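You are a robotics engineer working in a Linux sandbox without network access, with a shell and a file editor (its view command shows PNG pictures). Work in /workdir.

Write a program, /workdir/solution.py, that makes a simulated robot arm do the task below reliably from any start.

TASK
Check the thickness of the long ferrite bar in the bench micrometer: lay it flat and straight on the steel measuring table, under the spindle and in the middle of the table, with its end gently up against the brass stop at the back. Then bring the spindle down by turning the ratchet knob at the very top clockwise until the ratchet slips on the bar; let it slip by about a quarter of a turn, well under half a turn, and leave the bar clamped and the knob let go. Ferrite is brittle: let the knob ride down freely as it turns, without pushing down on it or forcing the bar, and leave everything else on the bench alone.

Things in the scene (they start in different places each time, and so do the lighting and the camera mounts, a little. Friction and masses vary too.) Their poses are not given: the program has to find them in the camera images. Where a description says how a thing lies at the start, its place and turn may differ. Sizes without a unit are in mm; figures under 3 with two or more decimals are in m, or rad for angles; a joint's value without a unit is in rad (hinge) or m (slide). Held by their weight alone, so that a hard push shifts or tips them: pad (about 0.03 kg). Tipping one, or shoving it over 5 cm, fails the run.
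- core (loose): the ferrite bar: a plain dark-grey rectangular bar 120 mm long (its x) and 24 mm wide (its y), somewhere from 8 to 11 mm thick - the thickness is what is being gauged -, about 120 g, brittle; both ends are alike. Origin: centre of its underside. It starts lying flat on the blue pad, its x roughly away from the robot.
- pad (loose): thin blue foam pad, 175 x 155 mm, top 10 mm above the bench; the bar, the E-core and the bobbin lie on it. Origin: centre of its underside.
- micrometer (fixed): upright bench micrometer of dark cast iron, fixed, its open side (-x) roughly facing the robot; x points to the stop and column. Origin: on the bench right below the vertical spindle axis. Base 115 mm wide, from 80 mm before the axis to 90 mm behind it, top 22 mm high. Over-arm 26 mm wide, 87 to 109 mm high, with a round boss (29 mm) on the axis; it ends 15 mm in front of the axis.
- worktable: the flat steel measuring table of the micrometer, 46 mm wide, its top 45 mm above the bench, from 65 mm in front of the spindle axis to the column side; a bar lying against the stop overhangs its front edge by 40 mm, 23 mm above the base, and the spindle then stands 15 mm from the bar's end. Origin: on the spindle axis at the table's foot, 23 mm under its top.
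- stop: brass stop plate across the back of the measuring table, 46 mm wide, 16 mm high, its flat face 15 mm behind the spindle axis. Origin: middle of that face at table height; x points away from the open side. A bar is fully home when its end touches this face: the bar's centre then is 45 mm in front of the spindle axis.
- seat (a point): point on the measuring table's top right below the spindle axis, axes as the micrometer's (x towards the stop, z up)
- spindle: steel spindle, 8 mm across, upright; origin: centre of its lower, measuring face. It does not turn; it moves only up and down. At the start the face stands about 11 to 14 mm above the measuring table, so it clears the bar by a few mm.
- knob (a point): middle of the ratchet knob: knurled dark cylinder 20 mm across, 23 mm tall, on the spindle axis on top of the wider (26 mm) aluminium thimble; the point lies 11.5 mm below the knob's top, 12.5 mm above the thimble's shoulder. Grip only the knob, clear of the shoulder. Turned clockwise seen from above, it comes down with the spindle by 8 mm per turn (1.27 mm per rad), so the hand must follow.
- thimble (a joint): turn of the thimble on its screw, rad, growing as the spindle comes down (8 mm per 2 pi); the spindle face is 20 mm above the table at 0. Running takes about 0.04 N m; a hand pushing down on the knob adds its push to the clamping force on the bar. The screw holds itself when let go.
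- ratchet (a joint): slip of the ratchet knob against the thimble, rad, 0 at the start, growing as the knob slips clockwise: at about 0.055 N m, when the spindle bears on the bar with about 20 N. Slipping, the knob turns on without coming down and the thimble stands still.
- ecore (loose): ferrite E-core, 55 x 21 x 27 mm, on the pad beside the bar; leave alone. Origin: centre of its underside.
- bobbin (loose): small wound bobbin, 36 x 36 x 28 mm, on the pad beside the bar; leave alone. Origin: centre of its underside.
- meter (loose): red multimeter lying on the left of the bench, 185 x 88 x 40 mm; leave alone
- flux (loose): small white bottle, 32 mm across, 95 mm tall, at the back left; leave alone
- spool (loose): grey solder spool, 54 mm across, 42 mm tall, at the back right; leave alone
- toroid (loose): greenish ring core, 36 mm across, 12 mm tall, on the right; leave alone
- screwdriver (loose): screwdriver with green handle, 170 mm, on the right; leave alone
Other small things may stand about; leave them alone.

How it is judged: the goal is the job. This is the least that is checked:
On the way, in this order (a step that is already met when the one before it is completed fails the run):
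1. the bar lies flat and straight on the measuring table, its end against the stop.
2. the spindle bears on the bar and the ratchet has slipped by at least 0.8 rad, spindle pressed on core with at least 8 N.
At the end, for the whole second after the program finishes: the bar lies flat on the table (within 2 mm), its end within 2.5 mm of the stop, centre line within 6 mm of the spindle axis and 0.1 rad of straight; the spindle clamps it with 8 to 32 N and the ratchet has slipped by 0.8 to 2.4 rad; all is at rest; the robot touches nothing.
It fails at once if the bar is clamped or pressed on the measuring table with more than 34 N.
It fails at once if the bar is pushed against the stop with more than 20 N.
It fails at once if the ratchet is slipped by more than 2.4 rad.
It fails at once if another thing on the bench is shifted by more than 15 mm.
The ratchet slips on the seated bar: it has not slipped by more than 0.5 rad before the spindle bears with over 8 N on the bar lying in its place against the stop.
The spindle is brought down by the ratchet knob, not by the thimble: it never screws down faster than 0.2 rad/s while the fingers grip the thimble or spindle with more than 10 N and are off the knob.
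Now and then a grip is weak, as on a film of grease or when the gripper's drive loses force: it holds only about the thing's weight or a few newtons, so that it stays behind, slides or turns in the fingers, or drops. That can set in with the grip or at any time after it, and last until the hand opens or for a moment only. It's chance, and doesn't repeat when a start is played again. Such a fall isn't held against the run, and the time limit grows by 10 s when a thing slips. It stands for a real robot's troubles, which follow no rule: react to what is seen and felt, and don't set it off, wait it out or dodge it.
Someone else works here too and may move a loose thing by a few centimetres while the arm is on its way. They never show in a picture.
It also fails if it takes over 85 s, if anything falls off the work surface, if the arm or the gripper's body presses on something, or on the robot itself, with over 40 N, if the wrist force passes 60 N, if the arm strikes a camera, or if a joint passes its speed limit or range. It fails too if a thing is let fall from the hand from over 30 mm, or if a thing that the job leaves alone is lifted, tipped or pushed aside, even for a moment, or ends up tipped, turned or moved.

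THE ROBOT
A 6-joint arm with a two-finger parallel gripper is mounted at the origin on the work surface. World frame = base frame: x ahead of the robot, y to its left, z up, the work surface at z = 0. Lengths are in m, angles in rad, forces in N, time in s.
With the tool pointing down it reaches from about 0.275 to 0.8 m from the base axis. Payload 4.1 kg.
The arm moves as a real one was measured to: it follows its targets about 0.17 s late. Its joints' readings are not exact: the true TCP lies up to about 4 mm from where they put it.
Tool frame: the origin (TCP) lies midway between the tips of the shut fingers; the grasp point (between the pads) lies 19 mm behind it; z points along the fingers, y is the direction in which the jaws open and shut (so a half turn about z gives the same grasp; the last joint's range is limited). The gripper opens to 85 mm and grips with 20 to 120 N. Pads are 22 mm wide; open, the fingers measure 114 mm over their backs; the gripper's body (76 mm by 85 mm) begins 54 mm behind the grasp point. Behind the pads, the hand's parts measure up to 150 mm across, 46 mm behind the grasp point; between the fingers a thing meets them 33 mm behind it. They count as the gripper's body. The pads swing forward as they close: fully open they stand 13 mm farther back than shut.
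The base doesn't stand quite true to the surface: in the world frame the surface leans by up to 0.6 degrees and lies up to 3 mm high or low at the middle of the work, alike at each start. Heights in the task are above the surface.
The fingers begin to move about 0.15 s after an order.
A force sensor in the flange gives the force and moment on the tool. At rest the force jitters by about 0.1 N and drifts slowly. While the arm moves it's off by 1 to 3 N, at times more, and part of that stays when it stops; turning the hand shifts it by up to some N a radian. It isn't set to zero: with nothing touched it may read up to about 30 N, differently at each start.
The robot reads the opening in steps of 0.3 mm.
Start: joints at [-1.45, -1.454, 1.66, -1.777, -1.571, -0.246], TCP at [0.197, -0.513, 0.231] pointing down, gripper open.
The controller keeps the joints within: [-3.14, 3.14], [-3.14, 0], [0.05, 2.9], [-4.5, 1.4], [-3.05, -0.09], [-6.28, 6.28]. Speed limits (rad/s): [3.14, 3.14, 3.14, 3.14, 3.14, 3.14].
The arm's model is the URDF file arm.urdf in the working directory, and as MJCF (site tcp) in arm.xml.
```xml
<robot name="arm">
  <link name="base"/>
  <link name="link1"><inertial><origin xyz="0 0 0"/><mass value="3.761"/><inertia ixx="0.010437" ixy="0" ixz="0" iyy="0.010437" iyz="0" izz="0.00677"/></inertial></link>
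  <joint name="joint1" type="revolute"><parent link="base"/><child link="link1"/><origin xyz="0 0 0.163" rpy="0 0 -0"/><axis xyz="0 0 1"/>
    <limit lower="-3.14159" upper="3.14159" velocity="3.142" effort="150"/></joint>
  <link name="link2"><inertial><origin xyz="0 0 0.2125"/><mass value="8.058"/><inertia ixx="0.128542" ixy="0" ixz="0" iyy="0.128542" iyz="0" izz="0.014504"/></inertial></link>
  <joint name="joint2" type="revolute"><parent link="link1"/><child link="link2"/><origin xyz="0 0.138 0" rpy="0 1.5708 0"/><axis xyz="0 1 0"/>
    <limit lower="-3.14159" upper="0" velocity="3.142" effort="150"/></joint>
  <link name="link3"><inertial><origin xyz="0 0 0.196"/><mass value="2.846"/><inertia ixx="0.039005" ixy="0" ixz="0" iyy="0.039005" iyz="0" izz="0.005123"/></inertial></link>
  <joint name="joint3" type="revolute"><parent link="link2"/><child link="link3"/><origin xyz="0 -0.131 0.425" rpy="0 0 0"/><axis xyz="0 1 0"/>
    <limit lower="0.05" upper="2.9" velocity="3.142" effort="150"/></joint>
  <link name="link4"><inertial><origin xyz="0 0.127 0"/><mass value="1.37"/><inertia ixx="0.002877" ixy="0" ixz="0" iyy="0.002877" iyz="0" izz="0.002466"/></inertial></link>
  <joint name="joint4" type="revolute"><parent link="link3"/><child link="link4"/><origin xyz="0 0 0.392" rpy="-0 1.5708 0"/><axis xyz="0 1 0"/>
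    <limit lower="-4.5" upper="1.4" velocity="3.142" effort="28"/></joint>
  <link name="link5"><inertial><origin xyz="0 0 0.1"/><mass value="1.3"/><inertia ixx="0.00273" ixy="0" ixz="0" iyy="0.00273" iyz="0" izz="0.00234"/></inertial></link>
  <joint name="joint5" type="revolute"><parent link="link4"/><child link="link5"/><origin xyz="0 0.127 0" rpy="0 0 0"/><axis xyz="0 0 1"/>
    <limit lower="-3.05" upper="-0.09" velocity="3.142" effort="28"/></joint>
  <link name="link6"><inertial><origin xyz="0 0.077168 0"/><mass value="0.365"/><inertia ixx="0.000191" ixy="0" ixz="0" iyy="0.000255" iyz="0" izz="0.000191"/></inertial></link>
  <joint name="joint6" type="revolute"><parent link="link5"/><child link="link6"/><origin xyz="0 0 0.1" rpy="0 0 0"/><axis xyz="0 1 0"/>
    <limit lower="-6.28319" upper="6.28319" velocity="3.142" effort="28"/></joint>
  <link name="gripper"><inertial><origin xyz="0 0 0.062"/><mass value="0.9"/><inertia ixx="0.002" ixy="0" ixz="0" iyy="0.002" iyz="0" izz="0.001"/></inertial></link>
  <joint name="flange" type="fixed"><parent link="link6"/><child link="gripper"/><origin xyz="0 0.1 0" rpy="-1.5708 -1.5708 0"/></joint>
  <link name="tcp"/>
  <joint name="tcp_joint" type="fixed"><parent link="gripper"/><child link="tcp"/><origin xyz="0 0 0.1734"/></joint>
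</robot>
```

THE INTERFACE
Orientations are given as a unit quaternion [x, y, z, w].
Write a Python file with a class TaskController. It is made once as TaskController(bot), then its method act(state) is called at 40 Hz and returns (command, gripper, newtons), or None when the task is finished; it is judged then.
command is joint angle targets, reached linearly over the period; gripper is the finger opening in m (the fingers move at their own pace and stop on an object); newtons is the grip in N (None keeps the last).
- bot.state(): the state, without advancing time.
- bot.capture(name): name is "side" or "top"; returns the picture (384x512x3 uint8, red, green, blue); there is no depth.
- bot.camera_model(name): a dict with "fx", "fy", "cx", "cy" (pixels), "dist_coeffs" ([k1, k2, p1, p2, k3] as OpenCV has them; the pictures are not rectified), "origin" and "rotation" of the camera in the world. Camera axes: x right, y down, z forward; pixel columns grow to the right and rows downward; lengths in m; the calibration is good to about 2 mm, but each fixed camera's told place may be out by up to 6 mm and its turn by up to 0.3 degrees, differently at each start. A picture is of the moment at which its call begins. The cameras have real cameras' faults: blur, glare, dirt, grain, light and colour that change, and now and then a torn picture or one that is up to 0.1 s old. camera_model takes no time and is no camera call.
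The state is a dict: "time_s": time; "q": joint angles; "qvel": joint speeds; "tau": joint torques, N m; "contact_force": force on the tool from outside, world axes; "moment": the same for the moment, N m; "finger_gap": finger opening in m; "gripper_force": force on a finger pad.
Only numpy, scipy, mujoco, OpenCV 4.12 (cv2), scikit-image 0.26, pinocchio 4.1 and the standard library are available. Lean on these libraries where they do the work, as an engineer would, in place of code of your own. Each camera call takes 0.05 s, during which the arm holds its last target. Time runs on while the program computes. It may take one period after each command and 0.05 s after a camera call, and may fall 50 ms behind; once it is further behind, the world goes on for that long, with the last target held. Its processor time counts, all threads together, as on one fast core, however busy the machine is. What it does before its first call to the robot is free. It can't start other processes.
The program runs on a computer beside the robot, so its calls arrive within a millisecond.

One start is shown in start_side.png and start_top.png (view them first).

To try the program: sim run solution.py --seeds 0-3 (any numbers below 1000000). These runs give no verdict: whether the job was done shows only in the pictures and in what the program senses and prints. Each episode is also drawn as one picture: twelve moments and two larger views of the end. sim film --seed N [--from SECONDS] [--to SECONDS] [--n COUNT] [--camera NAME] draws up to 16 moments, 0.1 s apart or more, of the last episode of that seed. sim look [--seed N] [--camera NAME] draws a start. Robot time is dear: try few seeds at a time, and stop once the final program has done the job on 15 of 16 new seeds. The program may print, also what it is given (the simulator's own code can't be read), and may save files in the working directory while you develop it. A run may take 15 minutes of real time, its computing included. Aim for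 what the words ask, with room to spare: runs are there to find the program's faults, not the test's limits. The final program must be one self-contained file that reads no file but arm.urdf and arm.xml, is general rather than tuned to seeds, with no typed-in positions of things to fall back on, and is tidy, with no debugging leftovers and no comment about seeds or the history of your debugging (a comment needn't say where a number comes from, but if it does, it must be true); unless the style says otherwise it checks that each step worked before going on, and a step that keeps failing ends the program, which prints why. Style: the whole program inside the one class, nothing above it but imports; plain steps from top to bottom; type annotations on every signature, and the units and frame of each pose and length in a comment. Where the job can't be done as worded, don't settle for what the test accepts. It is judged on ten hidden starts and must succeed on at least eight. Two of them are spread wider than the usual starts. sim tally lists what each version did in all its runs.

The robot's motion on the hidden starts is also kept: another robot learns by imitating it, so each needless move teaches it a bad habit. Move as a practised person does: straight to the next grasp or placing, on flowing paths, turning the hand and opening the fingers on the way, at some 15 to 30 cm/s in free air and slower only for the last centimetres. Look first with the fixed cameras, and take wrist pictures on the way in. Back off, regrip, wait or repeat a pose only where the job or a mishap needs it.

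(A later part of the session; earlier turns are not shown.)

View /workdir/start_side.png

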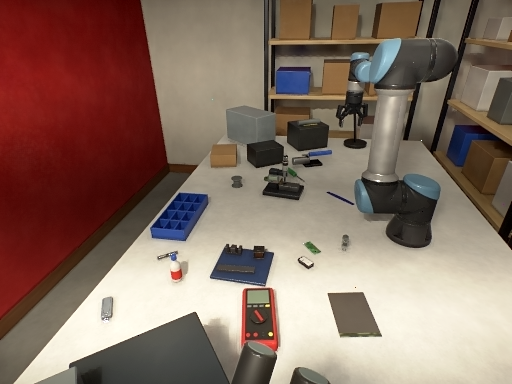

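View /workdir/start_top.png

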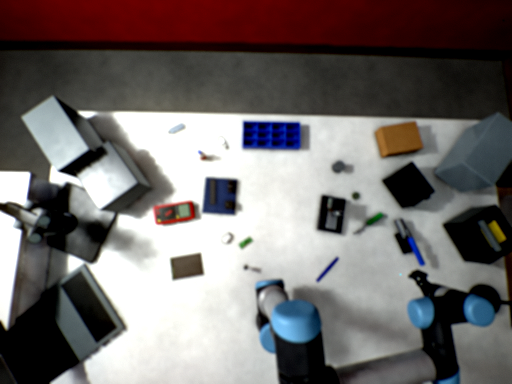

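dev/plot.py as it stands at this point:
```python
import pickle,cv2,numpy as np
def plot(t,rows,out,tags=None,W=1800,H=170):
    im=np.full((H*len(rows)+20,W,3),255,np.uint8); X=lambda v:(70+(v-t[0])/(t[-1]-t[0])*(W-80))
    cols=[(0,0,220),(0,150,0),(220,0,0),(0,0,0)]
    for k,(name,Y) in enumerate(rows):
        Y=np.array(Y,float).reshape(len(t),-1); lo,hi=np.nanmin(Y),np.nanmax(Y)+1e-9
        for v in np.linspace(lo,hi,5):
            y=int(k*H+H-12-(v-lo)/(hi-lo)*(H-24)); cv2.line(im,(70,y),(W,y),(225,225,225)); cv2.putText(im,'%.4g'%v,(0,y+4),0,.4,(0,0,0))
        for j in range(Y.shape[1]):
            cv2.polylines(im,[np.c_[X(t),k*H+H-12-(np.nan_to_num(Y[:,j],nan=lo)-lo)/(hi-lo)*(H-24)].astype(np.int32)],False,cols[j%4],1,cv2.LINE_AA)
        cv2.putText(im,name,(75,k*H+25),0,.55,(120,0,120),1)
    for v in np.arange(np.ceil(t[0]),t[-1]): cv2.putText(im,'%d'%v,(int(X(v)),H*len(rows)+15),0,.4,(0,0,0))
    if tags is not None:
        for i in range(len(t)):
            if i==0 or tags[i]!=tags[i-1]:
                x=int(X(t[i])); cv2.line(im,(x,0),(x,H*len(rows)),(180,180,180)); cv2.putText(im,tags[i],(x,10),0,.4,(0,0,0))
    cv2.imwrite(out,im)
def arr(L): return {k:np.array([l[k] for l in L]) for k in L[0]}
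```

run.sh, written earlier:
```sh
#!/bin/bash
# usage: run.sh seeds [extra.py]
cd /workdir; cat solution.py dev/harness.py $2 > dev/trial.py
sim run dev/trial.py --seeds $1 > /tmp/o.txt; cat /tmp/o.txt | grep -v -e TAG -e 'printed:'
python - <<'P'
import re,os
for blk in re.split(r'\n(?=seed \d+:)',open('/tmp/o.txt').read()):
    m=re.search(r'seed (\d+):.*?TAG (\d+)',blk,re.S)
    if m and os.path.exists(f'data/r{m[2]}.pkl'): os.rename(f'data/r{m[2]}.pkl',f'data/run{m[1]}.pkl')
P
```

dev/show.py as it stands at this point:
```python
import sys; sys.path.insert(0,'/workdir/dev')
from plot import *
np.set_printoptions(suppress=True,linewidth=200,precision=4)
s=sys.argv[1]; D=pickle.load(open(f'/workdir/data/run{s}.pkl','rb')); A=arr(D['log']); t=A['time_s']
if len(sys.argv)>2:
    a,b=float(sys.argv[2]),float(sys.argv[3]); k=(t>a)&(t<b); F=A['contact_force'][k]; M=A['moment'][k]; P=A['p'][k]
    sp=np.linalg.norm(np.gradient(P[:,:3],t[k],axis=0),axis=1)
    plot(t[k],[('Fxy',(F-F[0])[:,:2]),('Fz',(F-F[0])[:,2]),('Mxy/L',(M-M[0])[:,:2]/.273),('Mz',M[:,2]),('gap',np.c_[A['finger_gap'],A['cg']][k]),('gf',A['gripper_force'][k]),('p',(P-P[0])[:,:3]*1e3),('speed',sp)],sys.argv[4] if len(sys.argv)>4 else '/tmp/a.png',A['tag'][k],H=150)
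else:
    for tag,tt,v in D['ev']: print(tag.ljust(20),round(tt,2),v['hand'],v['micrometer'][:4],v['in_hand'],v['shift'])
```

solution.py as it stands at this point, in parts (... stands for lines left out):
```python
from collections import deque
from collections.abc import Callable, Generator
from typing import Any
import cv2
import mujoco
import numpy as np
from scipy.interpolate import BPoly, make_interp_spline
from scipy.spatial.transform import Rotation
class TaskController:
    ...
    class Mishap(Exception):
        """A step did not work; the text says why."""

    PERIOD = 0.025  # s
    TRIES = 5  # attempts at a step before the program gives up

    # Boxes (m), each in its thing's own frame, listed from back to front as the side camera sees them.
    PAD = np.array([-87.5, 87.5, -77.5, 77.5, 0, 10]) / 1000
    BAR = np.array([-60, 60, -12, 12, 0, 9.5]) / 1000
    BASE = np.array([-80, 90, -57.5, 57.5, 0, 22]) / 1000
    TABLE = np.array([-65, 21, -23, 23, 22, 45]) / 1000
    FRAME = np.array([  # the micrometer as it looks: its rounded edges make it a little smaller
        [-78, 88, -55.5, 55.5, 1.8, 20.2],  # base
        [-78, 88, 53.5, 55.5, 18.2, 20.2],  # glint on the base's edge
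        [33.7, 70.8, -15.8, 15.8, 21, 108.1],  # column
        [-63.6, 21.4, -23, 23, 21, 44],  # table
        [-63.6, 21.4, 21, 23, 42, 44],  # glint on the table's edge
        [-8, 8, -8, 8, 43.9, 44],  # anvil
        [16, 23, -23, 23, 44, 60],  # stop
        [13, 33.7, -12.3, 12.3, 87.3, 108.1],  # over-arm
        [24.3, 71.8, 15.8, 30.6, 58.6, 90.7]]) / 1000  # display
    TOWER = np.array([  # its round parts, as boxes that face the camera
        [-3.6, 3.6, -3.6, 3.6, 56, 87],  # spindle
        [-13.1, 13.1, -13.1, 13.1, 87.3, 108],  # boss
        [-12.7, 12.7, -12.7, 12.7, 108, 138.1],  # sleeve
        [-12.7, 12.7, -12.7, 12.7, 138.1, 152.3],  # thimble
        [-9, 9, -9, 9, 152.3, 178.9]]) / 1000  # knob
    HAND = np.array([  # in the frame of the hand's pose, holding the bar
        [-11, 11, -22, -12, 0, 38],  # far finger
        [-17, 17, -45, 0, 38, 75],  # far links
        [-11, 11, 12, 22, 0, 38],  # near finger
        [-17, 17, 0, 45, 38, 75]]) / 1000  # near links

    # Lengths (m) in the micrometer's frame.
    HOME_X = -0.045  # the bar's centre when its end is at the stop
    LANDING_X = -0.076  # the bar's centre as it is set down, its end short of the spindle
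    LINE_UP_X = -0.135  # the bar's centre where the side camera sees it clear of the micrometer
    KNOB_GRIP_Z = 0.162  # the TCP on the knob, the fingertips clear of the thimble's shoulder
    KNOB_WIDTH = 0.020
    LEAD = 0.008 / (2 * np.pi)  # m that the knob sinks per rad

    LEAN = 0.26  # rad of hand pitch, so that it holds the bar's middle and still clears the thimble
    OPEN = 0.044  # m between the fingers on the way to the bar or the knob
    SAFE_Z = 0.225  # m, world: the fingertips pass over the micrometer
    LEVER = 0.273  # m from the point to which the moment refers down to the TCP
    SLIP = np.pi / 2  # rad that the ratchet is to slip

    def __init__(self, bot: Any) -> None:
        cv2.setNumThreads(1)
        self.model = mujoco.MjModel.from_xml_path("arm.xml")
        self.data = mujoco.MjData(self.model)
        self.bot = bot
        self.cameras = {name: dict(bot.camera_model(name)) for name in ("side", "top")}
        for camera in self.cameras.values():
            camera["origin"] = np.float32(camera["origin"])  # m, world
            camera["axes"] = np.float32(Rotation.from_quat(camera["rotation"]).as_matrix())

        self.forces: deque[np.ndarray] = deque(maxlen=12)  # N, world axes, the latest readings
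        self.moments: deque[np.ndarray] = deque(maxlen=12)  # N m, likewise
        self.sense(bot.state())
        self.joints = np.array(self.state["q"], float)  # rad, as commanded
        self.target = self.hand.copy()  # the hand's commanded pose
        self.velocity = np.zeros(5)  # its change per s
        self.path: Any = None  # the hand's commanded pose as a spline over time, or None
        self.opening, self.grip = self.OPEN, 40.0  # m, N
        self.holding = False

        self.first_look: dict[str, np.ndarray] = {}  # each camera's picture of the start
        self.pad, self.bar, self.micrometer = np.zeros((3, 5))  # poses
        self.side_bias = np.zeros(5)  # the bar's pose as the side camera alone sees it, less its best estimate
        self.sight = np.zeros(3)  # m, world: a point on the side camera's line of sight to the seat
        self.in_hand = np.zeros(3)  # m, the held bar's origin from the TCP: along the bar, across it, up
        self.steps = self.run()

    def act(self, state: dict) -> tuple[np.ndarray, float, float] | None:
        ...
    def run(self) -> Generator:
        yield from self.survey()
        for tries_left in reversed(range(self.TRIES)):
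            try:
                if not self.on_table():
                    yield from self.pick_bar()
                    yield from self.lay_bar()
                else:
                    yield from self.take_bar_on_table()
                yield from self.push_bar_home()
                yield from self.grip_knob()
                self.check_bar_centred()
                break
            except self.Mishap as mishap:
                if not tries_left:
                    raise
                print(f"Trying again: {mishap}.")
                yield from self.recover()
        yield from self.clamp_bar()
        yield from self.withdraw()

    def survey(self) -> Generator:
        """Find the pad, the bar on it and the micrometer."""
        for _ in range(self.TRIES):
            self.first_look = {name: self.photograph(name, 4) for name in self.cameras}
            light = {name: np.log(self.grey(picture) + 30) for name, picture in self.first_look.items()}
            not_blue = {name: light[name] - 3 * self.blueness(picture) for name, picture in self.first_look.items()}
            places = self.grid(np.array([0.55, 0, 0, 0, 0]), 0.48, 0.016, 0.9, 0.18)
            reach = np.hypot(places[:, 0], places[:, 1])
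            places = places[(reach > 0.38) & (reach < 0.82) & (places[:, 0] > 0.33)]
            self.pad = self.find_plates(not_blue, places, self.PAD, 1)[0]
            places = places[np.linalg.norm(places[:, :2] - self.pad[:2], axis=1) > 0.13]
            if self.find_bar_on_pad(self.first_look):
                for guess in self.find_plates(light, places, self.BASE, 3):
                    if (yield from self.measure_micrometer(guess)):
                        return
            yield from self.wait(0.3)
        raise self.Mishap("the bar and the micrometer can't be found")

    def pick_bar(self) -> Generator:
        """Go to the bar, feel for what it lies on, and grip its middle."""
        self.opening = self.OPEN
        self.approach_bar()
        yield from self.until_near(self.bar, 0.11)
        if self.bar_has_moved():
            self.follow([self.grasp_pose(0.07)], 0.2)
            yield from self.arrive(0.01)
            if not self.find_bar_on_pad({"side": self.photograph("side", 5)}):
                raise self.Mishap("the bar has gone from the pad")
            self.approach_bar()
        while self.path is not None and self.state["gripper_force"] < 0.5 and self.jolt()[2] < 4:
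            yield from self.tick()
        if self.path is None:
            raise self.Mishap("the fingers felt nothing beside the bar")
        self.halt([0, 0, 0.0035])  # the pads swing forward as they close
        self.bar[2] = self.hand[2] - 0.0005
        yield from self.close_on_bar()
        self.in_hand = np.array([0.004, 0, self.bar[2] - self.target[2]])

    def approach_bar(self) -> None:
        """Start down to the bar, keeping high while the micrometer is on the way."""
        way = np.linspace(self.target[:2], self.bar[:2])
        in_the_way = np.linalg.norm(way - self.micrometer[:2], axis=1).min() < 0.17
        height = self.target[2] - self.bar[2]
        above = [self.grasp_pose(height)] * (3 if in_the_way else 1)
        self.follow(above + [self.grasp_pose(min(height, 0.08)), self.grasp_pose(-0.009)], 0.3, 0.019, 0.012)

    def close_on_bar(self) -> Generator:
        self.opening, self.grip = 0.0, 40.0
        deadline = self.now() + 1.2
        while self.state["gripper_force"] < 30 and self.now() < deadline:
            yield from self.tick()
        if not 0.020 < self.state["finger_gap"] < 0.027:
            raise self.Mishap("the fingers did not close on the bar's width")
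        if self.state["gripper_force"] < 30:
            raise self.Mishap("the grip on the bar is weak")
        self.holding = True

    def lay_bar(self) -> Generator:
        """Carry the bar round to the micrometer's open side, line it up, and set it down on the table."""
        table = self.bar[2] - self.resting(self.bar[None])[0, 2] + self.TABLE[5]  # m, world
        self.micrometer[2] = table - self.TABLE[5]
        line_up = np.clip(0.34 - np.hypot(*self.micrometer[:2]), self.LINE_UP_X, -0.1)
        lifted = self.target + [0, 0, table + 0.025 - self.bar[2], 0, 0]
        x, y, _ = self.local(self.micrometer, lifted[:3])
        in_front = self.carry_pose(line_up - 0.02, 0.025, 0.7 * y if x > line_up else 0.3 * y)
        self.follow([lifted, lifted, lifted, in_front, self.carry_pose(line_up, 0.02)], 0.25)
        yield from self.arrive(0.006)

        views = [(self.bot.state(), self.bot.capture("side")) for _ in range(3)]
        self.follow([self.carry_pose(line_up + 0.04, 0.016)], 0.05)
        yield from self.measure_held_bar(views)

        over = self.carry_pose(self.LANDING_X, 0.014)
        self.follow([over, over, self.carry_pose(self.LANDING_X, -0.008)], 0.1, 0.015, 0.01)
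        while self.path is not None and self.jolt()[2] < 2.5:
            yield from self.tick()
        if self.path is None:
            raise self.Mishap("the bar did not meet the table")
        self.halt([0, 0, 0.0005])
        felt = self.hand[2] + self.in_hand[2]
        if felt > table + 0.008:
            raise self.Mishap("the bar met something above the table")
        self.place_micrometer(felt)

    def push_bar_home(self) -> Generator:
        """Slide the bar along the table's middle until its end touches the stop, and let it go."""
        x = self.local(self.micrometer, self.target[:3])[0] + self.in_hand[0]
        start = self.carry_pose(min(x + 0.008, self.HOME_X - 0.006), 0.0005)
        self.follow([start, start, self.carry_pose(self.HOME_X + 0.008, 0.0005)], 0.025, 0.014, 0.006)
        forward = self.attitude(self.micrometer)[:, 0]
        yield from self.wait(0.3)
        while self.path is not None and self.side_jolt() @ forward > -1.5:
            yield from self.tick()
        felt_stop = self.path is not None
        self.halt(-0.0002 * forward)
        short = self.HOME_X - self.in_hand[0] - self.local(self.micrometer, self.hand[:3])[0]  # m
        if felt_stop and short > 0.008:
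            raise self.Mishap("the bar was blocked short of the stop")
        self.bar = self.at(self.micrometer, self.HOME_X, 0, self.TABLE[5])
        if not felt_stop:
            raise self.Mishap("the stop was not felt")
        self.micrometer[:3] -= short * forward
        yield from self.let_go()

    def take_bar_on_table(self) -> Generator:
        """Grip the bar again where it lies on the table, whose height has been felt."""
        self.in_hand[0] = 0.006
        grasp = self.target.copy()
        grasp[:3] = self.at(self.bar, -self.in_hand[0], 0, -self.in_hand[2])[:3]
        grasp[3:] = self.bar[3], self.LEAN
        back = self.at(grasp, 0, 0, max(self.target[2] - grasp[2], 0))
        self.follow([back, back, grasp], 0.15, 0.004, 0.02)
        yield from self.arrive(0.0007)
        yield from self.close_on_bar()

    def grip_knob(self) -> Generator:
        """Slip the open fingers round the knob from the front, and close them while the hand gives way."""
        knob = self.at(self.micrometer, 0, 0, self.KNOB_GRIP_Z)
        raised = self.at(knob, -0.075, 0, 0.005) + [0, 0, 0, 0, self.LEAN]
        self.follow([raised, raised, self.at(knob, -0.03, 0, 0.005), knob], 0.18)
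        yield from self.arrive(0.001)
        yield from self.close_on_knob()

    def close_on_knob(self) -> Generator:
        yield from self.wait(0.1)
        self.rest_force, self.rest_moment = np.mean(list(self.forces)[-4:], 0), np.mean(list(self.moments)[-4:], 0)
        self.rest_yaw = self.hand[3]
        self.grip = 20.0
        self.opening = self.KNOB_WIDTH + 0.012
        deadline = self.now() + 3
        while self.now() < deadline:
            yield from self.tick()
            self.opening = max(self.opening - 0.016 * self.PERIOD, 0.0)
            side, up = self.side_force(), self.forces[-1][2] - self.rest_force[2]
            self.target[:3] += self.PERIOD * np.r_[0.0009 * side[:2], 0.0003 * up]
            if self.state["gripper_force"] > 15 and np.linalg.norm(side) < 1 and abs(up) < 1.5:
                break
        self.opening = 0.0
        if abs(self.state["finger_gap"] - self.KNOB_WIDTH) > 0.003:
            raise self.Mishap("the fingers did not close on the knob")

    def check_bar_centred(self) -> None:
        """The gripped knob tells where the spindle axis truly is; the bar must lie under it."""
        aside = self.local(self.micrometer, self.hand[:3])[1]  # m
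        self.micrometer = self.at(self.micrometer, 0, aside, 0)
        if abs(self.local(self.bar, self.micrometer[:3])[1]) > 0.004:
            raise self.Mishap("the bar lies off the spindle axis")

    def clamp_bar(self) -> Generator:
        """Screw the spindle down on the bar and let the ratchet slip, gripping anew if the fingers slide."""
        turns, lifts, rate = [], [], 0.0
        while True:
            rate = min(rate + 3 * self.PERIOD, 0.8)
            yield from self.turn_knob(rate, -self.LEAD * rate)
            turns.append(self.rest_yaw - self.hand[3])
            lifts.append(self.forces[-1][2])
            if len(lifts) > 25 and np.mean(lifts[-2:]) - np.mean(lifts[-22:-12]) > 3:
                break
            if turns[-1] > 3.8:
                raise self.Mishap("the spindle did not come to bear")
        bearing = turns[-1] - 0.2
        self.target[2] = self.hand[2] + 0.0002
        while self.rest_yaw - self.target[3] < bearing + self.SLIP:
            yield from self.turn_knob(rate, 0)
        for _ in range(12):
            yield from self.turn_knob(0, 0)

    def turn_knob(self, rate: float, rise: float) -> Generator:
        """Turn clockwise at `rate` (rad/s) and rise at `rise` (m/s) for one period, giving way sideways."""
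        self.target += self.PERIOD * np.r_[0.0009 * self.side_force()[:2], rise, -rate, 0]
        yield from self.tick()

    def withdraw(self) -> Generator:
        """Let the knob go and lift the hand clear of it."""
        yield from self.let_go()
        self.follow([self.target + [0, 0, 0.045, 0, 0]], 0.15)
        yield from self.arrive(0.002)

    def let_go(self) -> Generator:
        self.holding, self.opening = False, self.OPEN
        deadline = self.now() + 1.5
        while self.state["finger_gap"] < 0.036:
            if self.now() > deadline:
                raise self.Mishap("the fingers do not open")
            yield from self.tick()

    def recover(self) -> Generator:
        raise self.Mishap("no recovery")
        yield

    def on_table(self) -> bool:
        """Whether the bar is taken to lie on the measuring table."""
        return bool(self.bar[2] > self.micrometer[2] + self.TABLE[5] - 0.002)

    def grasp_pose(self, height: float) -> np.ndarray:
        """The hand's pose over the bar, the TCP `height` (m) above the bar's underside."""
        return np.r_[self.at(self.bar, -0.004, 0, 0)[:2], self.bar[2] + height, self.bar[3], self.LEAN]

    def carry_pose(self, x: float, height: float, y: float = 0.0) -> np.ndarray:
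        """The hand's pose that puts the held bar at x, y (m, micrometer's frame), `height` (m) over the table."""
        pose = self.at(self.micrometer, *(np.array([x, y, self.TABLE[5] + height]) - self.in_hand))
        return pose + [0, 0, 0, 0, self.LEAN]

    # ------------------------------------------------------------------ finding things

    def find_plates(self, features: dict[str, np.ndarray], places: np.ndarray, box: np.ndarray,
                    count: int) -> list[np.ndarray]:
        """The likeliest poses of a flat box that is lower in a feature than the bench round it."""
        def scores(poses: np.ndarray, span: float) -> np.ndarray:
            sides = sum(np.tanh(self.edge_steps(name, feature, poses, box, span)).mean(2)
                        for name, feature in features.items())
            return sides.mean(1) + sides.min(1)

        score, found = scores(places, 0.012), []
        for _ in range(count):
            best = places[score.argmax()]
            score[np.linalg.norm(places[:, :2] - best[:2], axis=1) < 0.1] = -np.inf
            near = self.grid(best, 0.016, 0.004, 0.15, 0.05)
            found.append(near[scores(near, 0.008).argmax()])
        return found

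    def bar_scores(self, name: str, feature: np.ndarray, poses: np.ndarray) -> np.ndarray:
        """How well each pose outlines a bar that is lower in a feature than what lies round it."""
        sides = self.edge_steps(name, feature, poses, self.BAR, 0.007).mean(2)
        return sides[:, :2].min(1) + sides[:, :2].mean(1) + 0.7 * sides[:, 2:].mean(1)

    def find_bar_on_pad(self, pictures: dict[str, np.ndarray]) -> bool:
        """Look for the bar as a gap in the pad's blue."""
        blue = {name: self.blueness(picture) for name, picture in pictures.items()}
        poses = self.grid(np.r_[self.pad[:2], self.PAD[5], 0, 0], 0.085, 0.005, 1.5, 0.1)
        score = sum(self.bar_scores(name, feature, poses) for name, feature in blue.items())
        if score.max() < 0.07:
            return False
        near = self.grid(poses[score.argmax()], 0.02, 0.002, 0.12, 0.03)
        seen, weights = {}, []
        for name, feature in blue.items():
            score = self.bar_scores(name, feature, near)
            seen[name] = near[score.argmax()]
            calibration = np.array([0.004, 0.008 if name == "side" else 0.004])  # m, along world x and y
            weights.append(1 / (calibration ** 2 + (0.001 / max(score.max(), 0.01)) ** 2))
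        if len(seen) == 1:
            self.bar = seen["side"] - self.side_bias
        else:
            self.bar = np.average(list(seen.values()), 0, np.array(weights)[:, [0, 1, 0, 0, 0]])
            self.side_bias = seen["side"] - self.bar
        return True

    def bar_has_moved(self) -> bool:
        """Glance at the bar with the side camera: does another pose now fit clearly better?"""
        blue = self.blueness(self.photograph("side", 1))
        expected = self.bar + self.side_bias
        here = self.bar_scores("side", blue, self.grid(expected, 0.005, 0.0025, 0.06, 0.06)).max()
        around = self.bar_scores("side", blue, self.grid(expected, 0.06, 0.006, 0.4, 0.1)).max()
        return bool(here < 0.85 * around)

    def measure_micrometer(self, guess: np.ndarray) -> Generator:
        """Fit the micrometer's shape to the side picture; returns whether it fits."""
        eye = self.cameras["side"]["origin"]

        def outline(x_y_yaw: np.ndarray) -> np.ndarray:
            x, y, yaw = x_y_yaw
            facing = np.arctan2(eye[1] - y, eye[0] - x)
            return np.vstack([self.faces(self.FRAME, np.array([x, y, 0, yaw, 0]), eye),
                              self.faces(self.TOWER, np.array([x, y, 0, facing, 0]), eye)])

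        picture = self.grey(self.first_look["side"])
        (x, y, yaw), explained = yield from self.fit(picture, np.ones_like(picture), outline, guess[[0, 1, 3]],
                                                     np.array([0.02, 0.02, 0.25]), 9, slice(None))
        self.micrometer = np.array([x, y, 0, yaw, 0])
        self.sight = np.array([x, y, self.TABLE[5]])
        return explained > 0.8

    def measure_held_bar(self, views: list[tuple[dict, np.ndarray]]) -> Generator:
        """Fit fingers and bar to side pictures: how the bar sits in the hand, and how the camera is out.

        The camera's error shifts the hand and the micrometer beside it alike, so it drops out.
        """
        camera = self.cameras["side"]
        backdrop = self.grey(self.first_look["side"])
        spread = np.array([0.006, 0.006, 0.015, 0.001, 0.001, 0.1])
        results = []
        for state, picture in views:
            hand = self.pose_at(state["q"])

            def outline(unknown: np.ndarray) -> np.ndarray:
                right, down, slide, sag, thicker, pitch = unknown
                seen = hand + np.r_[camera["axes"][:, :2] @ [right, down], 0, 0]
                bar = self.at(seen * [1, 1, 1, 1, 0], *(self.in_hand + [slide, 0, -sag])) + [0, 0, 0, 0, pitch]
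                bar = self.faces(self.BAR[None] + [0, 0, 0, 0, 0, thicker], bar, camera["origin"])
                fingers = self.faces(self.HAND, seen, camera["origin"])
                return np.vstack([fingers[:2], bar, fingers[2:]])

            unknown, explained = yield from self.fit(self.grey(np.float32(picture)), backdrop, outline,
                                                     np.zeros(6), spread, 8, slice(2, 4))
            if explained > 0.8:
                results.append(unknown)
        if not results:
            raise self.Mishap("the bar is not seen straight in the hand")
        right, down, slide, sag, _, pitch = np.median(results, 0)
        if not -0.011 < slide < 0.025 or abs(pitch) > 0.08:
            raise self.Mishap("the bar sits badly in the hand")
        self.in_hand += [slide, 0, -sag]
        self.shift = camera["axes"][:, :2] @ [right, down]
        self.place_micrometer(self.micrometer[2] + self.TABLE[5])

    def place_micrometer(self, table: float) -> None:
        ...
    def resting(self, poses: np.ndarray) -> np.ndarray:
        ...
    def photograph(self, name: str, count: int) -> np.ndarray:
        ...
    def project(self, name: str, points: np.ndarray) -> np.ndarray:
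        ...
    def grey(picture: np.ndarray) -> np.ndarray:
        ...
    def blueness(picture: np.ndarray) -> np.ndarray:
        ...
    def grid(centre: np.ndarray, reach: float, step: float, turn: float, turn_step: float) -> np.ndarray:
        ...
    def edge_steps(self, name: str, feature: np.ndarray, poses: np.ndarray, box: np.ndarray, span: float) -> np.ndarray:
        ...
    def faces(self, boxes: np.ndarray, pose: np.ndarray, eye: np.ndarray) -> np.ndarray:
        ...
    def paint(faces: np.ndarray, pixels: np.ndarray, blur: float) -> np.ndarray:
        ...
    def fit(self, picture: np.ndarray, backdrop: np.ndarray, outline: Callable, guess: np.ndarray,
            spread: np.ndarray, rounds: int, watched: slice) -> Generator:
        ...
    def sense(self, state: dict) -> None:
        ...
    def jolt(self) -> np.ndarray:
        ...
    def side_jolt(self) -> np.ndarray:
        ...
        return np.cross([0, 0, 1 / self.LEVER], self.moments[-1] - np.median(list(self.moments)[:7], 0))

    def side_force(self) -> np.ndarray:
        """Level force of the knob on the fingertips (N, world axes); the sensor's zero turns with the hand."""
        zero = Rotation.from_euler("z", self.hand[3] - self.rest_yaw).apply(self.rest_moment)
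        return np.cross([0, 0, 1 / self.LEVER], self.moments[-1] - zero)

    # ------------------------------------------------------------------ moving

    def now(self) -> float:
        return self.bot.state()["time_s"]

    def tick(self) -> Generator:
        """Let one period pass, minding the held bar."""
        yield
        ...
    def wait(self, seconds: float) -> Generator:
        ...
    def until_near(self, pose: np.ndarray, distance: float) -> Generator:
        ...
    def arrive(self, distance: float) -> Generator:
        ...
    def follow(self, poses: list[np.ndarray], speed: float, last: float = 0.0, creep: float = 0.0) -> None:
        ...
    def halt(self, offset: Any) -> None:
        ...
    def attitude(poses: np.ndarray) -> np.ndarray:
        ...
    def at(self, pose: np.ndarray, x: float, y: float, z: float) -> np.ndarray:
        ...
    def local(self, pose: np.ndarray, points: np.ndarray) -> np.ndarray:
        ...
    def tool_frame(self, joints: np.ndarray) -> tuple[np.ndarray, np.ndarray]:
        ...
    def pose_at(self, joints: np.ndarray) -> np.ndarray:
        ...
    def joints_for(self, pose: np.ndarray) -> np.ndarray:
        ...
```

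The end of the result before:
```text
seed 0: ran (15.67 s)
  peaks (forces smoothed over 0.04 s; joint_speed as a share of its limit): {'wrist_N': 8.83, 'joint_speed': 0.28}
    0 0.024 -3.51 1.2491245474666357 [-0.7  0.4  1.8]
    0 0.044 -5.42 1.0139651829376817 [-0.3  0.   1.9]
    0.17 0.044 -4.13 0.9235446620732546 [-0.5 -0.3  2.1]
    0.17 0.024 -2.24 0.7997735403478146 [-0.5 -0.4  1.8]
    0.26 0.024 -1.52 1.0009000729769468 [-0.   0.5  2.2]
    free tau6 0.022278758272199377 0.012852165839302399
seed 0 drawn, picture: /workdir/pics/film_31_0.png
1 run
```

```bash
cd /workdir; python - <<'E'
import re
s=open('solution.py').read()
def rep(a,b):
    global s
    assert s.count(a)==1,(s.count(a),a); s=s.replace(a,b)
def fn(name,new):
    global s
    m=re.search(r'    def %s\(.*?(?=\n    def |\n    @static|\n    # ---)'%name,s,re.S); assert m,name
    s=s[:m.start()]+new.strip('\n')+'\n'+s[m.end():]
rep('LEAN = 0.26 ','LEAN = 0.2 ')
rep('LANDING_X = -0.076','LANDING_X = -0.073')
rep('KNOB_GRIP_Z = 0.162','KNOB_GRIP_Z = 0.163')
rep('''    SLIP = np.pi / 2 ''','''    TURN_RATE = 1.0  # rad/s
    SLIP = np.pi / 2 ''')
rep('''        self.pad, self.bar, self.micrometer = np.zeros((3, 5))  # poses
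''','''        self.pad, self.bar, self.micrometer = np.zeros((3, 5))  # poses
        self.spot = np.zeros(5)  # the bar's pose on the pad
        self.side_score = 0.0  # how clearly the side camera showed it there
''')
rep('''        self.in_hand = np.zeros(3)  # m, the held bar's origin from the TCP: along the bar, across it, up
''','''        self.shift = np.zeros(3)  # m, world: how far the side camera's error displaces things there
        self.in_hand = np.zeros(3)  # m, the held bar's origin from the TCP: along the bar, across it, up
        self.rest_moment, self.rest_yaw = np.zeros(3), 0.0  # N m and rad, just before the knob is gripped
        self.slipped = 0.0  # rad of ratchet slip so far
''')
fn('pick_bar','''
    def pick_bar(self) -> Generator:
        """Go to the bar, feel for what it lies on, and grip its middle."""
        self.opening = self.OPEN
        self.approach_bar()
        yield from self.until_near(self.bar, 0.1)
        if np.array_equal(self.bar, self.spot) and self.bar_has_moved():
            print("The bar seems to have been moved; looking again.")
            self.follow([self.grasp_pose(0.06)], 0.2)
            yield from self.arrive(0.015)
            if not self.find_bar_on_pad({"side": self.photograph("side", 5)}):
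                raise self.Mishap("the bar has gone from the pad")
            self.approach_bar()
        while self.path is not None and self.state["gripper_force"] < 0.5 and self.jolt()[2] < 4:
            yield from self.tick()
        aslant = abs(self.bar[4]) > 0.03
        if not aslant and (self.path is None or self.hand[2] > self.bar[2] + 0.007):
            raise self.Mishap("the fingers did not come down beside the bar")
        self.in_hand = np.array([0.005, 0, -0.0022])
        self.halt([0, 0, 0.0029])  # the pads swing 0.002 m forward as they close
        yield from self.close_on_bar()
        if aslant:
            raise self.Mishap("the bar lay aslant and has to be laid flat first")
''')
fn('approach_bar','''
    def approach_bar(self) -> None:
        """Start down to the bar, keeping high while the micrometer is on the way."""
        way = np.linspace(self.target[:2], self.bar[:2])
        in_the_way = np.linalg.norm(way - self.micrometer[:2], axis=1).min() < 0.17
        height = self.target[2] - self.bar[2]  # m
        above = [self.grasp_pose(height)] * (3 if in_the_way else 1) + [self.grasp_pose(min(height, 0.1))]
        self.follow(above + [self.grasp_pose(-0.011)], 0.3, 0.017, 0.012)
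''')
fn('close_on_bar','''
    def close_on_bar(self) -> Generator:
        """Grip the bar across its width, a second time if the grip does not build up."""
        for _ in range(2):
            self.opening, self.grip = 0.0, 60.0
            deadline = self.now() + 0.9
            while self.state["gripper_force"] < 40 and self.now() < deadline:
                yield from self.tick()
            if not 0.020 < self.state["finger_gap"] < 0.027:
                raise self.Mishap("the fingers did not close on the bar's width")
            if self.state["gripper_force"] >= 40:
                self.holding = True
                return
            yield from self.let_go()
        raise self.Mishap("the grip on the bar stays weak")
''')
fn('lay_bar','''
    def lay_bar(self) -> Generator:
        """Carry the bar round to the micrometer's open side, line it up, and set it down on the table."""
        self.micrometer[2] = self.target[2] + self.in_hand[2] - self.bar[2]  # the bench's height as felt
        line_up = self.line_up_x()
        lifted = self.target + [0, 0, 0.07 - self.bar[2], 0, 0]
        self.follow([lifted, lifted, lifted, self.way_round(lifted), self.carry_pose(line_up, 0.02)], 0.25)
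        yield from self.arrive(0.006)

        views = [(self.bot.state(), self.bot.capture("side")) for _ in range(3)]
        self.follow([self.carry_pose(line_up + 0.045, 0.014)], 0.06)
        pitch = yield from self.measure_held_bar(views)

        over = self.carry_pose(self.LANDING_X, 0.01)
        self.follow([over, over, self.carry_pose(self.LANDING_X, -0.008)], 0.08, 0.0125, 0.007)
        yield from self.until_near(over, 0.004)
        while self.path is not None and self.jolt()[2] < 1.5:
            yield from self.tick()
        if self.path is None:
            raise self.Mishap("the bar did not meet the table")
        self.halt([0, 0, 0.0006])
        self.in_hand[2] += min(pitch, 0) * self.BAR[1]  # a drooping bar lands on its tip
        table = self.hand[2] + self.in_hand[2]  # m, world
        if table > self.micrometer[2] + self.TABLE[5] + 0.008:
            raise self.Mishap("the bar met something above the table")
        self.place_micrometer(table)
''')
fn('push_bar_home','''
    def push_bar_home(self) -> Generator:
        """Slide the bar along the table's middle until its end touches the stop, and let it go."""
        x = self.local(self.micrometer, self.target[:3])[0] + self.in_hand[0]  # m, the bar's centre
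        start = self.carry_pose(min(x + 0.008, self.HOME_X - 0.006), 0.0006)
        self.follow([start, start, self.carry_pose(self.HOME_X + 0.008, 0.0006)], 0.025, 0.013, 0.005)
        forward = self.attitude(self.micrometer)[:, 0]
        yield from self.wait(0.3)
        while self.path is not None and self.side_jolt() @ forward > -1.2:
            yield from self.tick()
        felt_stop = self.path is not None
        self.halt(-0.0002 * forward)
        short = self.HOME_X - self.in_hand[0] - self.local(self.micrometer, self.hand[:3])[0]  # m
        if felt_stop and short > 0.007:
            raise self.Mishap("the bar was blocked short of the stop")
        self.bar = self.at(self.micrometer, self.HOME_X, 0, self.TABLE[5])
        if not felt_stop:
            raise self.Mishap("the stop was not felt")
        self.micrometer[:3] -= short * forward
        yield from self.let_go()
''')
fn('grip_knob','''
    def grip_knob(self) -> Generator:
        """Slip the open fingers round the knob from the front, and close them."""
        knob = self.at(self.micrometer, 0, 0, self.KNOB_GRIP_Z)
        raised = self.at(knob, -0.075, 0, 0.005) + [0, 0, 0, 0, self.LEAN]
        self.follow([raised, raised, self.at(knob, -0.03, 0, 0.005), knob], 0.18)
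        yield from self.arrive(0.002)
        yield from self.close_on_knob()
''')
fn('close_on_knob','''
    def close_on_knob(self) -> Generator:
        """Close the fingers slowly while the hand gives way, so that it centres itself on the knob."""
        self.opening, self.grip = self.KNOB_WIDTH + 0.012, 20.0
        yield from self.wait(0.15)
        rest_force = np.mean(list(self.forces)[-4:], 0)
        self.rest_moment, self.rest_yaw = np.mean(list(self.moments)[-4:], 0), self.target[3]
        deadline = self.now() + 2.5
        while self.now() < deadline:
            self.opening = max(self.opening - 0.018 * self.PERIOD, 0.0)
            side, up = self.side_force(), self.forces[-1][2] - rest_force[2]  # N
            self.target[:3] += self.PERIOD * np.r_[0.0009 * side[:2], 0.0003 * up]
            yield from self.tick()
            if self.opening < self.KNOB_WIDTH - 0.008 and np.linalg.norm(side) < 1 and abs(up) < 1.2:
                break
        self.opening = 0.0
        if abs(self.state["finger_gap"] - self.KNOB_WIDTH) > 0.003:
            raise self.Mishap("the fingers did not close on the knob")
''')
fn('clamp_bar','''
    def clamp_bar(self) -> Generator:
        """Screw the spindle down on the bar and let the ratchet slip, gripping anew if that breaks off."""
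        start = self.target.copy()
        for tries_left in reversed(range(self.TRIES)):
            try:
                yield from self.screw_down()
                yield from self.slip_ratchet()
                return
            except self.Mishap as mishap:
                if self.slipped > 0.75 * self.SLIP:
                    return
                if not tries_left:
                    raise
                print(f"Gripping the knob anew: {mishap}.")
                self.halt([0, 0, 0])
                yield from self.let_go()
                self.follow([start], 0.3)
                yield from self.wait(0.3)
                yield from self.arrive(0.001)
                yield from self.wait(0.4)
                yield from self.close_on_knob()

    def screw_down(self) -> Generator:
        """Turn the knob and sink with it, until it stops sinking and holds the hand back."""
        self.torques.clear()
        held_back, rate = [], 0.0  # m above the screw's path; rad/s
        while len(held_back) < 6 or np.mean(held_back[-3:]) - np.percentile(held_back[-30:], 15) < 0.0002:
            rate = min(rate + 4 * self.PERIOD, self.TURN_RATE)
            yield from self.turn_knob(rate, -self.LEAD * rate)
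            turned = self.rest_yaw - self.hand[3]  # rad
            held_back.append(self.hand[2] + self.LEAD * turned)
            if self.knob_torque(20) < 0.024:
                raise self.Mishap("the fingers slide on the knob")
            if turned > 5:
                raise self.Mishap("the spindle does not come to bear")
        self.target[2] = self.hand[2] - 0.0001
        if turned > 0.7:  # the spindle still had a way to go, so nothing has slipped before
            self.slipped = 0.0
        self.slipped += min(turned, 0.2)

    def slip_ratchet(self) -> Generator:
        """Turn on at the same height, counting the slip as long as the ratchet's torque is felt."""
        self.torques.clear()
        before, yaw = self.slipped, self.hand[3]
        while before + yaw - self.target[3] < self.SLIP:
            yield from self.turn_knob(self.TURN_RATE, 0.0)
            if self.knob_torque(12) < 0.04:
                raise self.Mishap("the ratchet's torque is not felt")
            self.slipped = before + max(yaw - self.hand[3] - 0.2, 0)
        self.slipped = self.SLIP
        for _ in range(8):
            yield from self.turn_knob(0.0, 0.0)
''')
fn('turn_knob','''
    def turn_knob(self, rate: float, rise: float) -> Generator:
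        """Turn clockwise at `rate` (rad/s) and rise at `rise` (m/s) for one period, giving way sideways."""
        if self.joints[5] > self.model.jnt_range[5, 1] - 0.08:
            raise self.Mishap("the wrist is at the end of its range")
        self.target += self.PERIOD * np.r_[0.0009 * self.side_force()[:2], rise, -rate, 0]
        yield from self.tick()
        if self.state["gripper_force"] < 8:
            raise self.Mishap("the grip on the knob is weak")
        self.torques.append(self.state["tau"][5] - self.WRIST_DRAG * self.state["qvel"][5])
''')
rep('''    TURN_RATE =''','''    WRIST_DRAG = 0.028  # N m that the last joint itself takes per rad/s
    TURN_RATE =''')
rep('''        self.sense(bot.state())
''','''        self.torques: list[float] = []  # N m on the knob, in each period of the present turn
        self.sense(bot.state())
''')
rep('''    # ------------------------------------------------------------------ moving
''','''    def knob_torque(self, count: int) -> float:
        """Mean torque (N m) on the knob over the last periods; infinite until there are enough of them."""
        return float(np.mean(self.torques[-count:])) if len(self.torques) >= count else np.inf

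    # ------------------------------------------------------------------ moving
''')
fn('recover','''
    def recover(self) -> Generator:
        """After a mishap, end up with an open, empty hand and the bar's pose known."""
        self.halt([0, 0, 0])
        if self.holding and not self.on_table():
            yield from self.put_bar_back()
        lost_at = self.hand * [1, 1, 0, 1, 0]
        yield from self.let_go()
        if self.on_table():
            return
        if np.linalg.norm(lost_at[:2] - self.pad[:2]) < 0.1:
            self.follow([np.r_[self.target[:2], 0.08, self.target[3:]]], 0.2)
            yield from self.arrive(0.015)
            if self.find_bar_on_pad({"side": self.photograph("side", 5)}):
                return
        raised = np.r_[self.at(lost_at, -0.02, 0, 0)[:2], self.SAFE_Z, lost_at[3], self.LEAN]
        aside = raised + np.r_[Rotation.from_euler("z", -0.5).apply(raised[:3]) - raised[:3], -0.5, 0]
        self.follow([raised, raised, raised, aside], 0.3)
        yield from self.arrive(0.01)
        if not self.find_dropped_bar(lost_at):
            raise self.Mishap("the bar is lost")

    def put_bar_back(self) -> Generator:
        """Take a badly held bar back to its spot on the pad and press it flat there."""
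        self.bar = self.spot.copy()
        backed = np.r_[self.at(self.hand * [1, 1, 1, 1, 0], -0.03, 0, 0)[:2], 0.075, self.target[3:]]
        above = self.grasp_pose(0.08)
        near_micrometer = np.linalg.norm(self.hand[:2] - self.micrometer[:2]) < np.linalg.norm(self.hand[:2] - above[:2])
        way = [backed, backed] + [self.way_round(above)] * int(near_micrometer)
        self.follow(way + [above, above, above, self.grasp_pose(-0.006)], 0.2, 0.035, 0.015)
        yield from self.until_near(self.bar, 0.04)
        free = np.median(self.forces, 0)[2]  # N
        while self.path is not None and self.forces[-1][2] - free < 10:
            yield from self.tick()
        self.halt([0, 0, 0.0005])
''')
fn('grasp_pose','''
    def grasp_pose(self, height: float) -> np.ndarray:
        """The hand's pose over the bar, the TCP `height` (m) above the middle of the bar's underside."""
        return np.r_[self.at(self.bar, -0.005, 0, 0)[:2], self.bar[2] + height, self.bar[3], self.LEAN]

    def line_up_x(self) -> float:
        """Where the bar is lined up (m, micrometer's frame), nearer if the arm would be cramped."""
        return float(np.clip(0.34 - np.hypot(*self.micrometer[:2]), self.LINE_UP_X, -0.1))

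    def way_round(self, pose: np.ndarray) -> np.ndarray:
        """A control pose that bends the way between a pose and the line-up round the micrometer's front."""
        x, y, _ = self.local(self.micrometer, pose[:3])
        return self.carry_pose(self.line_up_x() - 0.02, 0.025, (0.7 if x > self.line_up_x() else 0.3) * y)
''')
fn('find_bar_on_pad','''
    def find_bar_on_pad(self, pictures: dict[str, np.ndarray]) -> bool:
        """Look for the bar as a gap in the pad's blue."""
        blue = {name: self.blueness(picture) for name, picture in pictures.items()}
        poses = self.grid(np.r_[self.pad[:2], self.PAD[5], 0, 0], 0.09, 0.005, 1.5, 0.1)
        if not self.locate_bar(blue, poses, max(0.06, 0.6 * self.side_score)):
            return False
        self.spot = self.bar.copy()
        self.side_score = self.bar_scores("side", blue["side"], (self.bar + self.side_bias)[None])[0]
        return True

    def find_dropped_bar(self, near: np.ndarray) -> bool:
        """Look round a pose for the bar, as something that has turned darker or less blue since the start."""
        pictures = {name: self.photograph(name, 4) for name in self.cameras}
        changes = {}
        for name, picture in pictures.items():
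            now, then = (np.log(self.grey(p) + 30) + 2 * self.blueness(p) for p in (picture, self.first_look[name]))
            changes[name] = now - then
        poses = self.resting(self.grid(near, 0.13, 0.005, 0.9, 0.1))
        return self.locate_bar(changes, poses, 0.7) or self.find_bar_on_pad(pictures)

    def locate_bar(self, features: dict[str, np.ndarray], poses: np.ndarray, least: float) -> bool:
        """Take the pose that scores best in the cameras together, if it scores at least `least`, and refine it."""
        bias = {"side": self.side_bias, "top": np.zeros(5)}
        score = sum(self.bar_scores(name, feature, poses + bias[name]) for name, feature in features.items())
        if score.max() < least:
            return False
        best, seen, weights = poses[score.argmax()], {}, []
        for name, feature in features.items():
            near = self.grid(best + bias[name], 0.02, 0.002, 0.12, 0.03)
            score = self.bar_scores(name, feature, near)
            seen[name] = near[score.argmax()]
            calibration = np.array([1, 2, 1, 1, 1] if name == "side" else [1, 1, 1, 1, 1]) * 0.004  # m
            weights.append(1 / (calibration ** 2 + (0.001 / max(score.max(), 0.01)) ** 2))
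        if len(seen) == 1:
            self.bar = seen["side"] - self.side_bias
        else:
            self.bar = np.average(list(seen.values()), 0, weights)
            self.side_bias = (seen["side"] - self.bar) * [1, 1, 0, 0, 0]
        return True
''')
rep('''        self.place_micrometer(self.micrometer[2] + self.TABLE[5])
''','''        self.place_micrometer(self.micrometer[2] + self.TABLE[5])
        return pitch
''')
rep("        self.shift = camera","        self.shift = camera")
rep('    HAND = np.array([','    HAND = np.array([')
rep("BAR = np.array([-60, 60, -12, 12, 0, 9.5]) / 1000","BAR = np.array([-60, 60, -12, 12, 0, 9.5]) / 1000")
open('solution.py','w').write(s)
E
cat > dev/summ.py <<'E'
import sys; sys.path.insert(0,'/workdir/dev')
from plot import *
np.set_printoptions(suppress=True,linewidth=220,precision=2)
for s in sys.argv[1:]:
    D=pickle.load(open(f'/workdir/data/run{s}.pkl','rb')); A=arr(D['log']); t=A['time_s']; tag=A['tag']; F=A['contact_force']; P=A['p']; o=[s.rjust(4)]
    ev={}
    for e in D['ev']: ev.setdefault(e[0],e)
    def first(n): return np.nonzero(tag==n)[0][0]
    try:
        i=first('close_on_bar'); o.append('padz %5.1f pk %4.1f'%(P[i,2]*1e3,(F[i:i+6,2]-np.median(F[i-12:i-4,2])).max()))
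        i=first('push_bar_home'); f0=np.median(F[i-14:i-5],0); j=i+np.nonzero(tag[i:]!='push_bar_home')[0][0]
        o.append('| land dz %4.1f pk %3.1f slideFz %4.1f'%((P[i,2]-ev['lay_bar'][2]['micrometer'][2]-.045-.0022)*1e3,(F[i:i+6,2]-f0[2]).max(),(F[j-20:j-4,2]-f0[2]).mean()))
        o.append('stop %4.1f'%np.linalg.norm((F[j-2:j+8]-np.median(F[j-14:j-4],0))[:,:2],axis=1).max())
        m0=ev['push_bar_home'][2]['micrometer']; m1=ev['grip_knob'][2]['micrometer']; c,sn=np.cos(m0[3]),np.sin(m0[3]); R=np.array([[c,sn],[-sn,c]])
        o.append('short %4.1f s %4.1f sag %4.1f'%((R@(m0-m1)[:2])[0]*1e3,ev['push_bar_home'][2]['in_hand'][0]*1e3,-ev['push_bar_home'][2]['in_hand'][2]*1e3-2.2))
        k=np.nonzero((tag=='screw_down')|(tag=='slip_ratchet'))[0]; th=P[k[0],3]-P[k,3]
        o.append('| knob dy %4.1f'%((R@(P[k[0],:2]-m0[:2]))[1]*1e3))
        z=P[k,0]+1j*P[k,1]; co=np.linalg.lstsq(np.c_[np.ones(len(k)),np.exp(-1j*th)],z,rcond=None)[0][0]
        o.append('axis-vision %s'%(R@(np.r_[co.real,co.imag]-m0[:2])*1e3).round(1))
        T=A['tau'][:,5]-.028*A['qvel'][:,5]; a=np.nonzero(tag=='screw_down')[0]; b=np.nonzero(tag=='slip_ratchet')[0]
        e=[i for i in range(b[-1],len(t)) if A['gripper_force'][i]<1][0]
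        o.append('knee %.2f slip %.2f run %.3f slipT %.3f Fz %.1f'%(P[a[0],3]-P[b[0],3]-.2,P[b[0],3]-P[e,3]+.2,T[a[25:-10]].mean(),T[b[:-10]].mean(),F[b[0]-1:b[0]+3,2].max()-np.median(F[a[-25:-12],2])))
    except Exception as ex: o.append('...'+repr(ex)[:30])
    print(*o,'T %.1f'%t[-1])
E
dev/run.sh 2-7; python dev/summ.py 2 3 4 5 6 7
```

```text
seed 2: ran (65.75 s, 0.65 s of it while the program computed)
  peaks (forces smoothed over 0.04 s; joint_speed as a share of its limit): {'wrist_N': 49.56, 'joint_speed': 0.22}
    Trying again: the bar did not meet the table.
    Trying again: the bar did not meet the table.
    Trying again: the bar did not meet the table.
    Trying again: the bar did not meet the table.
    Giving up: the bar did not meet the table.
seed 3: stopped at 24.84 s: the force at the wrist passed 60 N (24.84 s, 0.3 s of it while the program computed)
  peaks (forces smoothed over 0.04 s; joint_speed as a share of its limit): {'wrist_N': 60.74, 'joint_speed': 0.39}
    Trying again: the bar did not meet the table.
seed 4: ran (26.06 s, 0.48 s of it while the program computed)
  peaks (forces smoothed over 0.04 s; joint_speed as a share of its limit): {'wrist_N': 44.03, 'joint_speed': 0.39}
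    Trying again: the bar did not meet the table.
    Trying again: the fingers did not close on the bar's width.
    The bar seems to have been moved; looking again.
    Trying again: the fingers did not come down beside the bar.
    Giving up: the hand bumped into something.
seed 5: ran (67.55 s, 0.62 s of it while the program computed)
  peaks (forces smoothed over 0.04 s; joint_speed as a share of its limit): {'wrist_N': 45.76, 'joint_speed': 0.28}
    Trying again: the bar did not meet the table.
    Trying again: the bar did not meet the table.
    Trying again: the bar did not meet the table.
    Trying again: the bar did not meet the table.
    Giving up: the bar did not meet the table.
seed 6: stopped at 9.68 s: the force at the wrist passed 60 N (9.68 s, 0.28 s of it while the program computed)
  peaks (forces smoothed over 0.04 s; joint_speed as a share of its limit): {'wrist_N': 60.23, 'joint_speed': 0.24}
seed 7: ran (55.29 s, 0.62 s of it while the program computed)
  peaks (forces smoothed over 0.04 s; joint_speed as a share of its limit): {'wrist_N': 39.07, 'joint_speed': 0.22}
    Trying again: the bar slipped out of the fingers.
    Trying again: the bar did not meet the table.
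    Trying again: the bar did not meet the table.
    Trying again: the bar did not meet the table.
    Giving up: the bar did not meet the table.
seed 2 drawn, picture: /workdir/pics/film_37_2.png
seed 3 drawn, picture: /workdir/pics/film_37_3.png
seed 4 drawn, picture: /workdir/pics/film_37_4.png
seed 5 drawn, picture: /workdir/pics/film_37_5.png
seed 6 drawn, picture: /workdir/pics/film_37_6.png
seed 7 drawn, picture: /workdir/pics/film_37_7.png
6 run
   2 padz   5.1 pk 10.0 ...IndexError('index 0 is out of  T 64.4
   3 padz   6.2 pk  7.6 ...IndexError('index 0 is out of  T 21.2
   4 padz   4.1 pk  7.5 ...IndexError('index 0 is out of  T 24.8
   5 padz   8.4 pk  7.6 ...IndexError('index 0 is out of  T 66.1
Traceback (most recent call last):
  File "/workdir/dev/summ.py", line 5, in <module>
    D=pickle.load(open(f'/workdir/data/run{s}.pkl','rb')); A=arr(D['log']); t=A['time_s']; tag=A['tag']; F=A['contact_force']; P=A['p']; o=[s.rjust(4)]
                  ~~~~^^^^^^^^^^^^^^^^^^^^^^^^^^^^^^^^^^
FileNotFoundError: [Errno 2] No such file or directory: '/workdir/data/run6.pkl'
```

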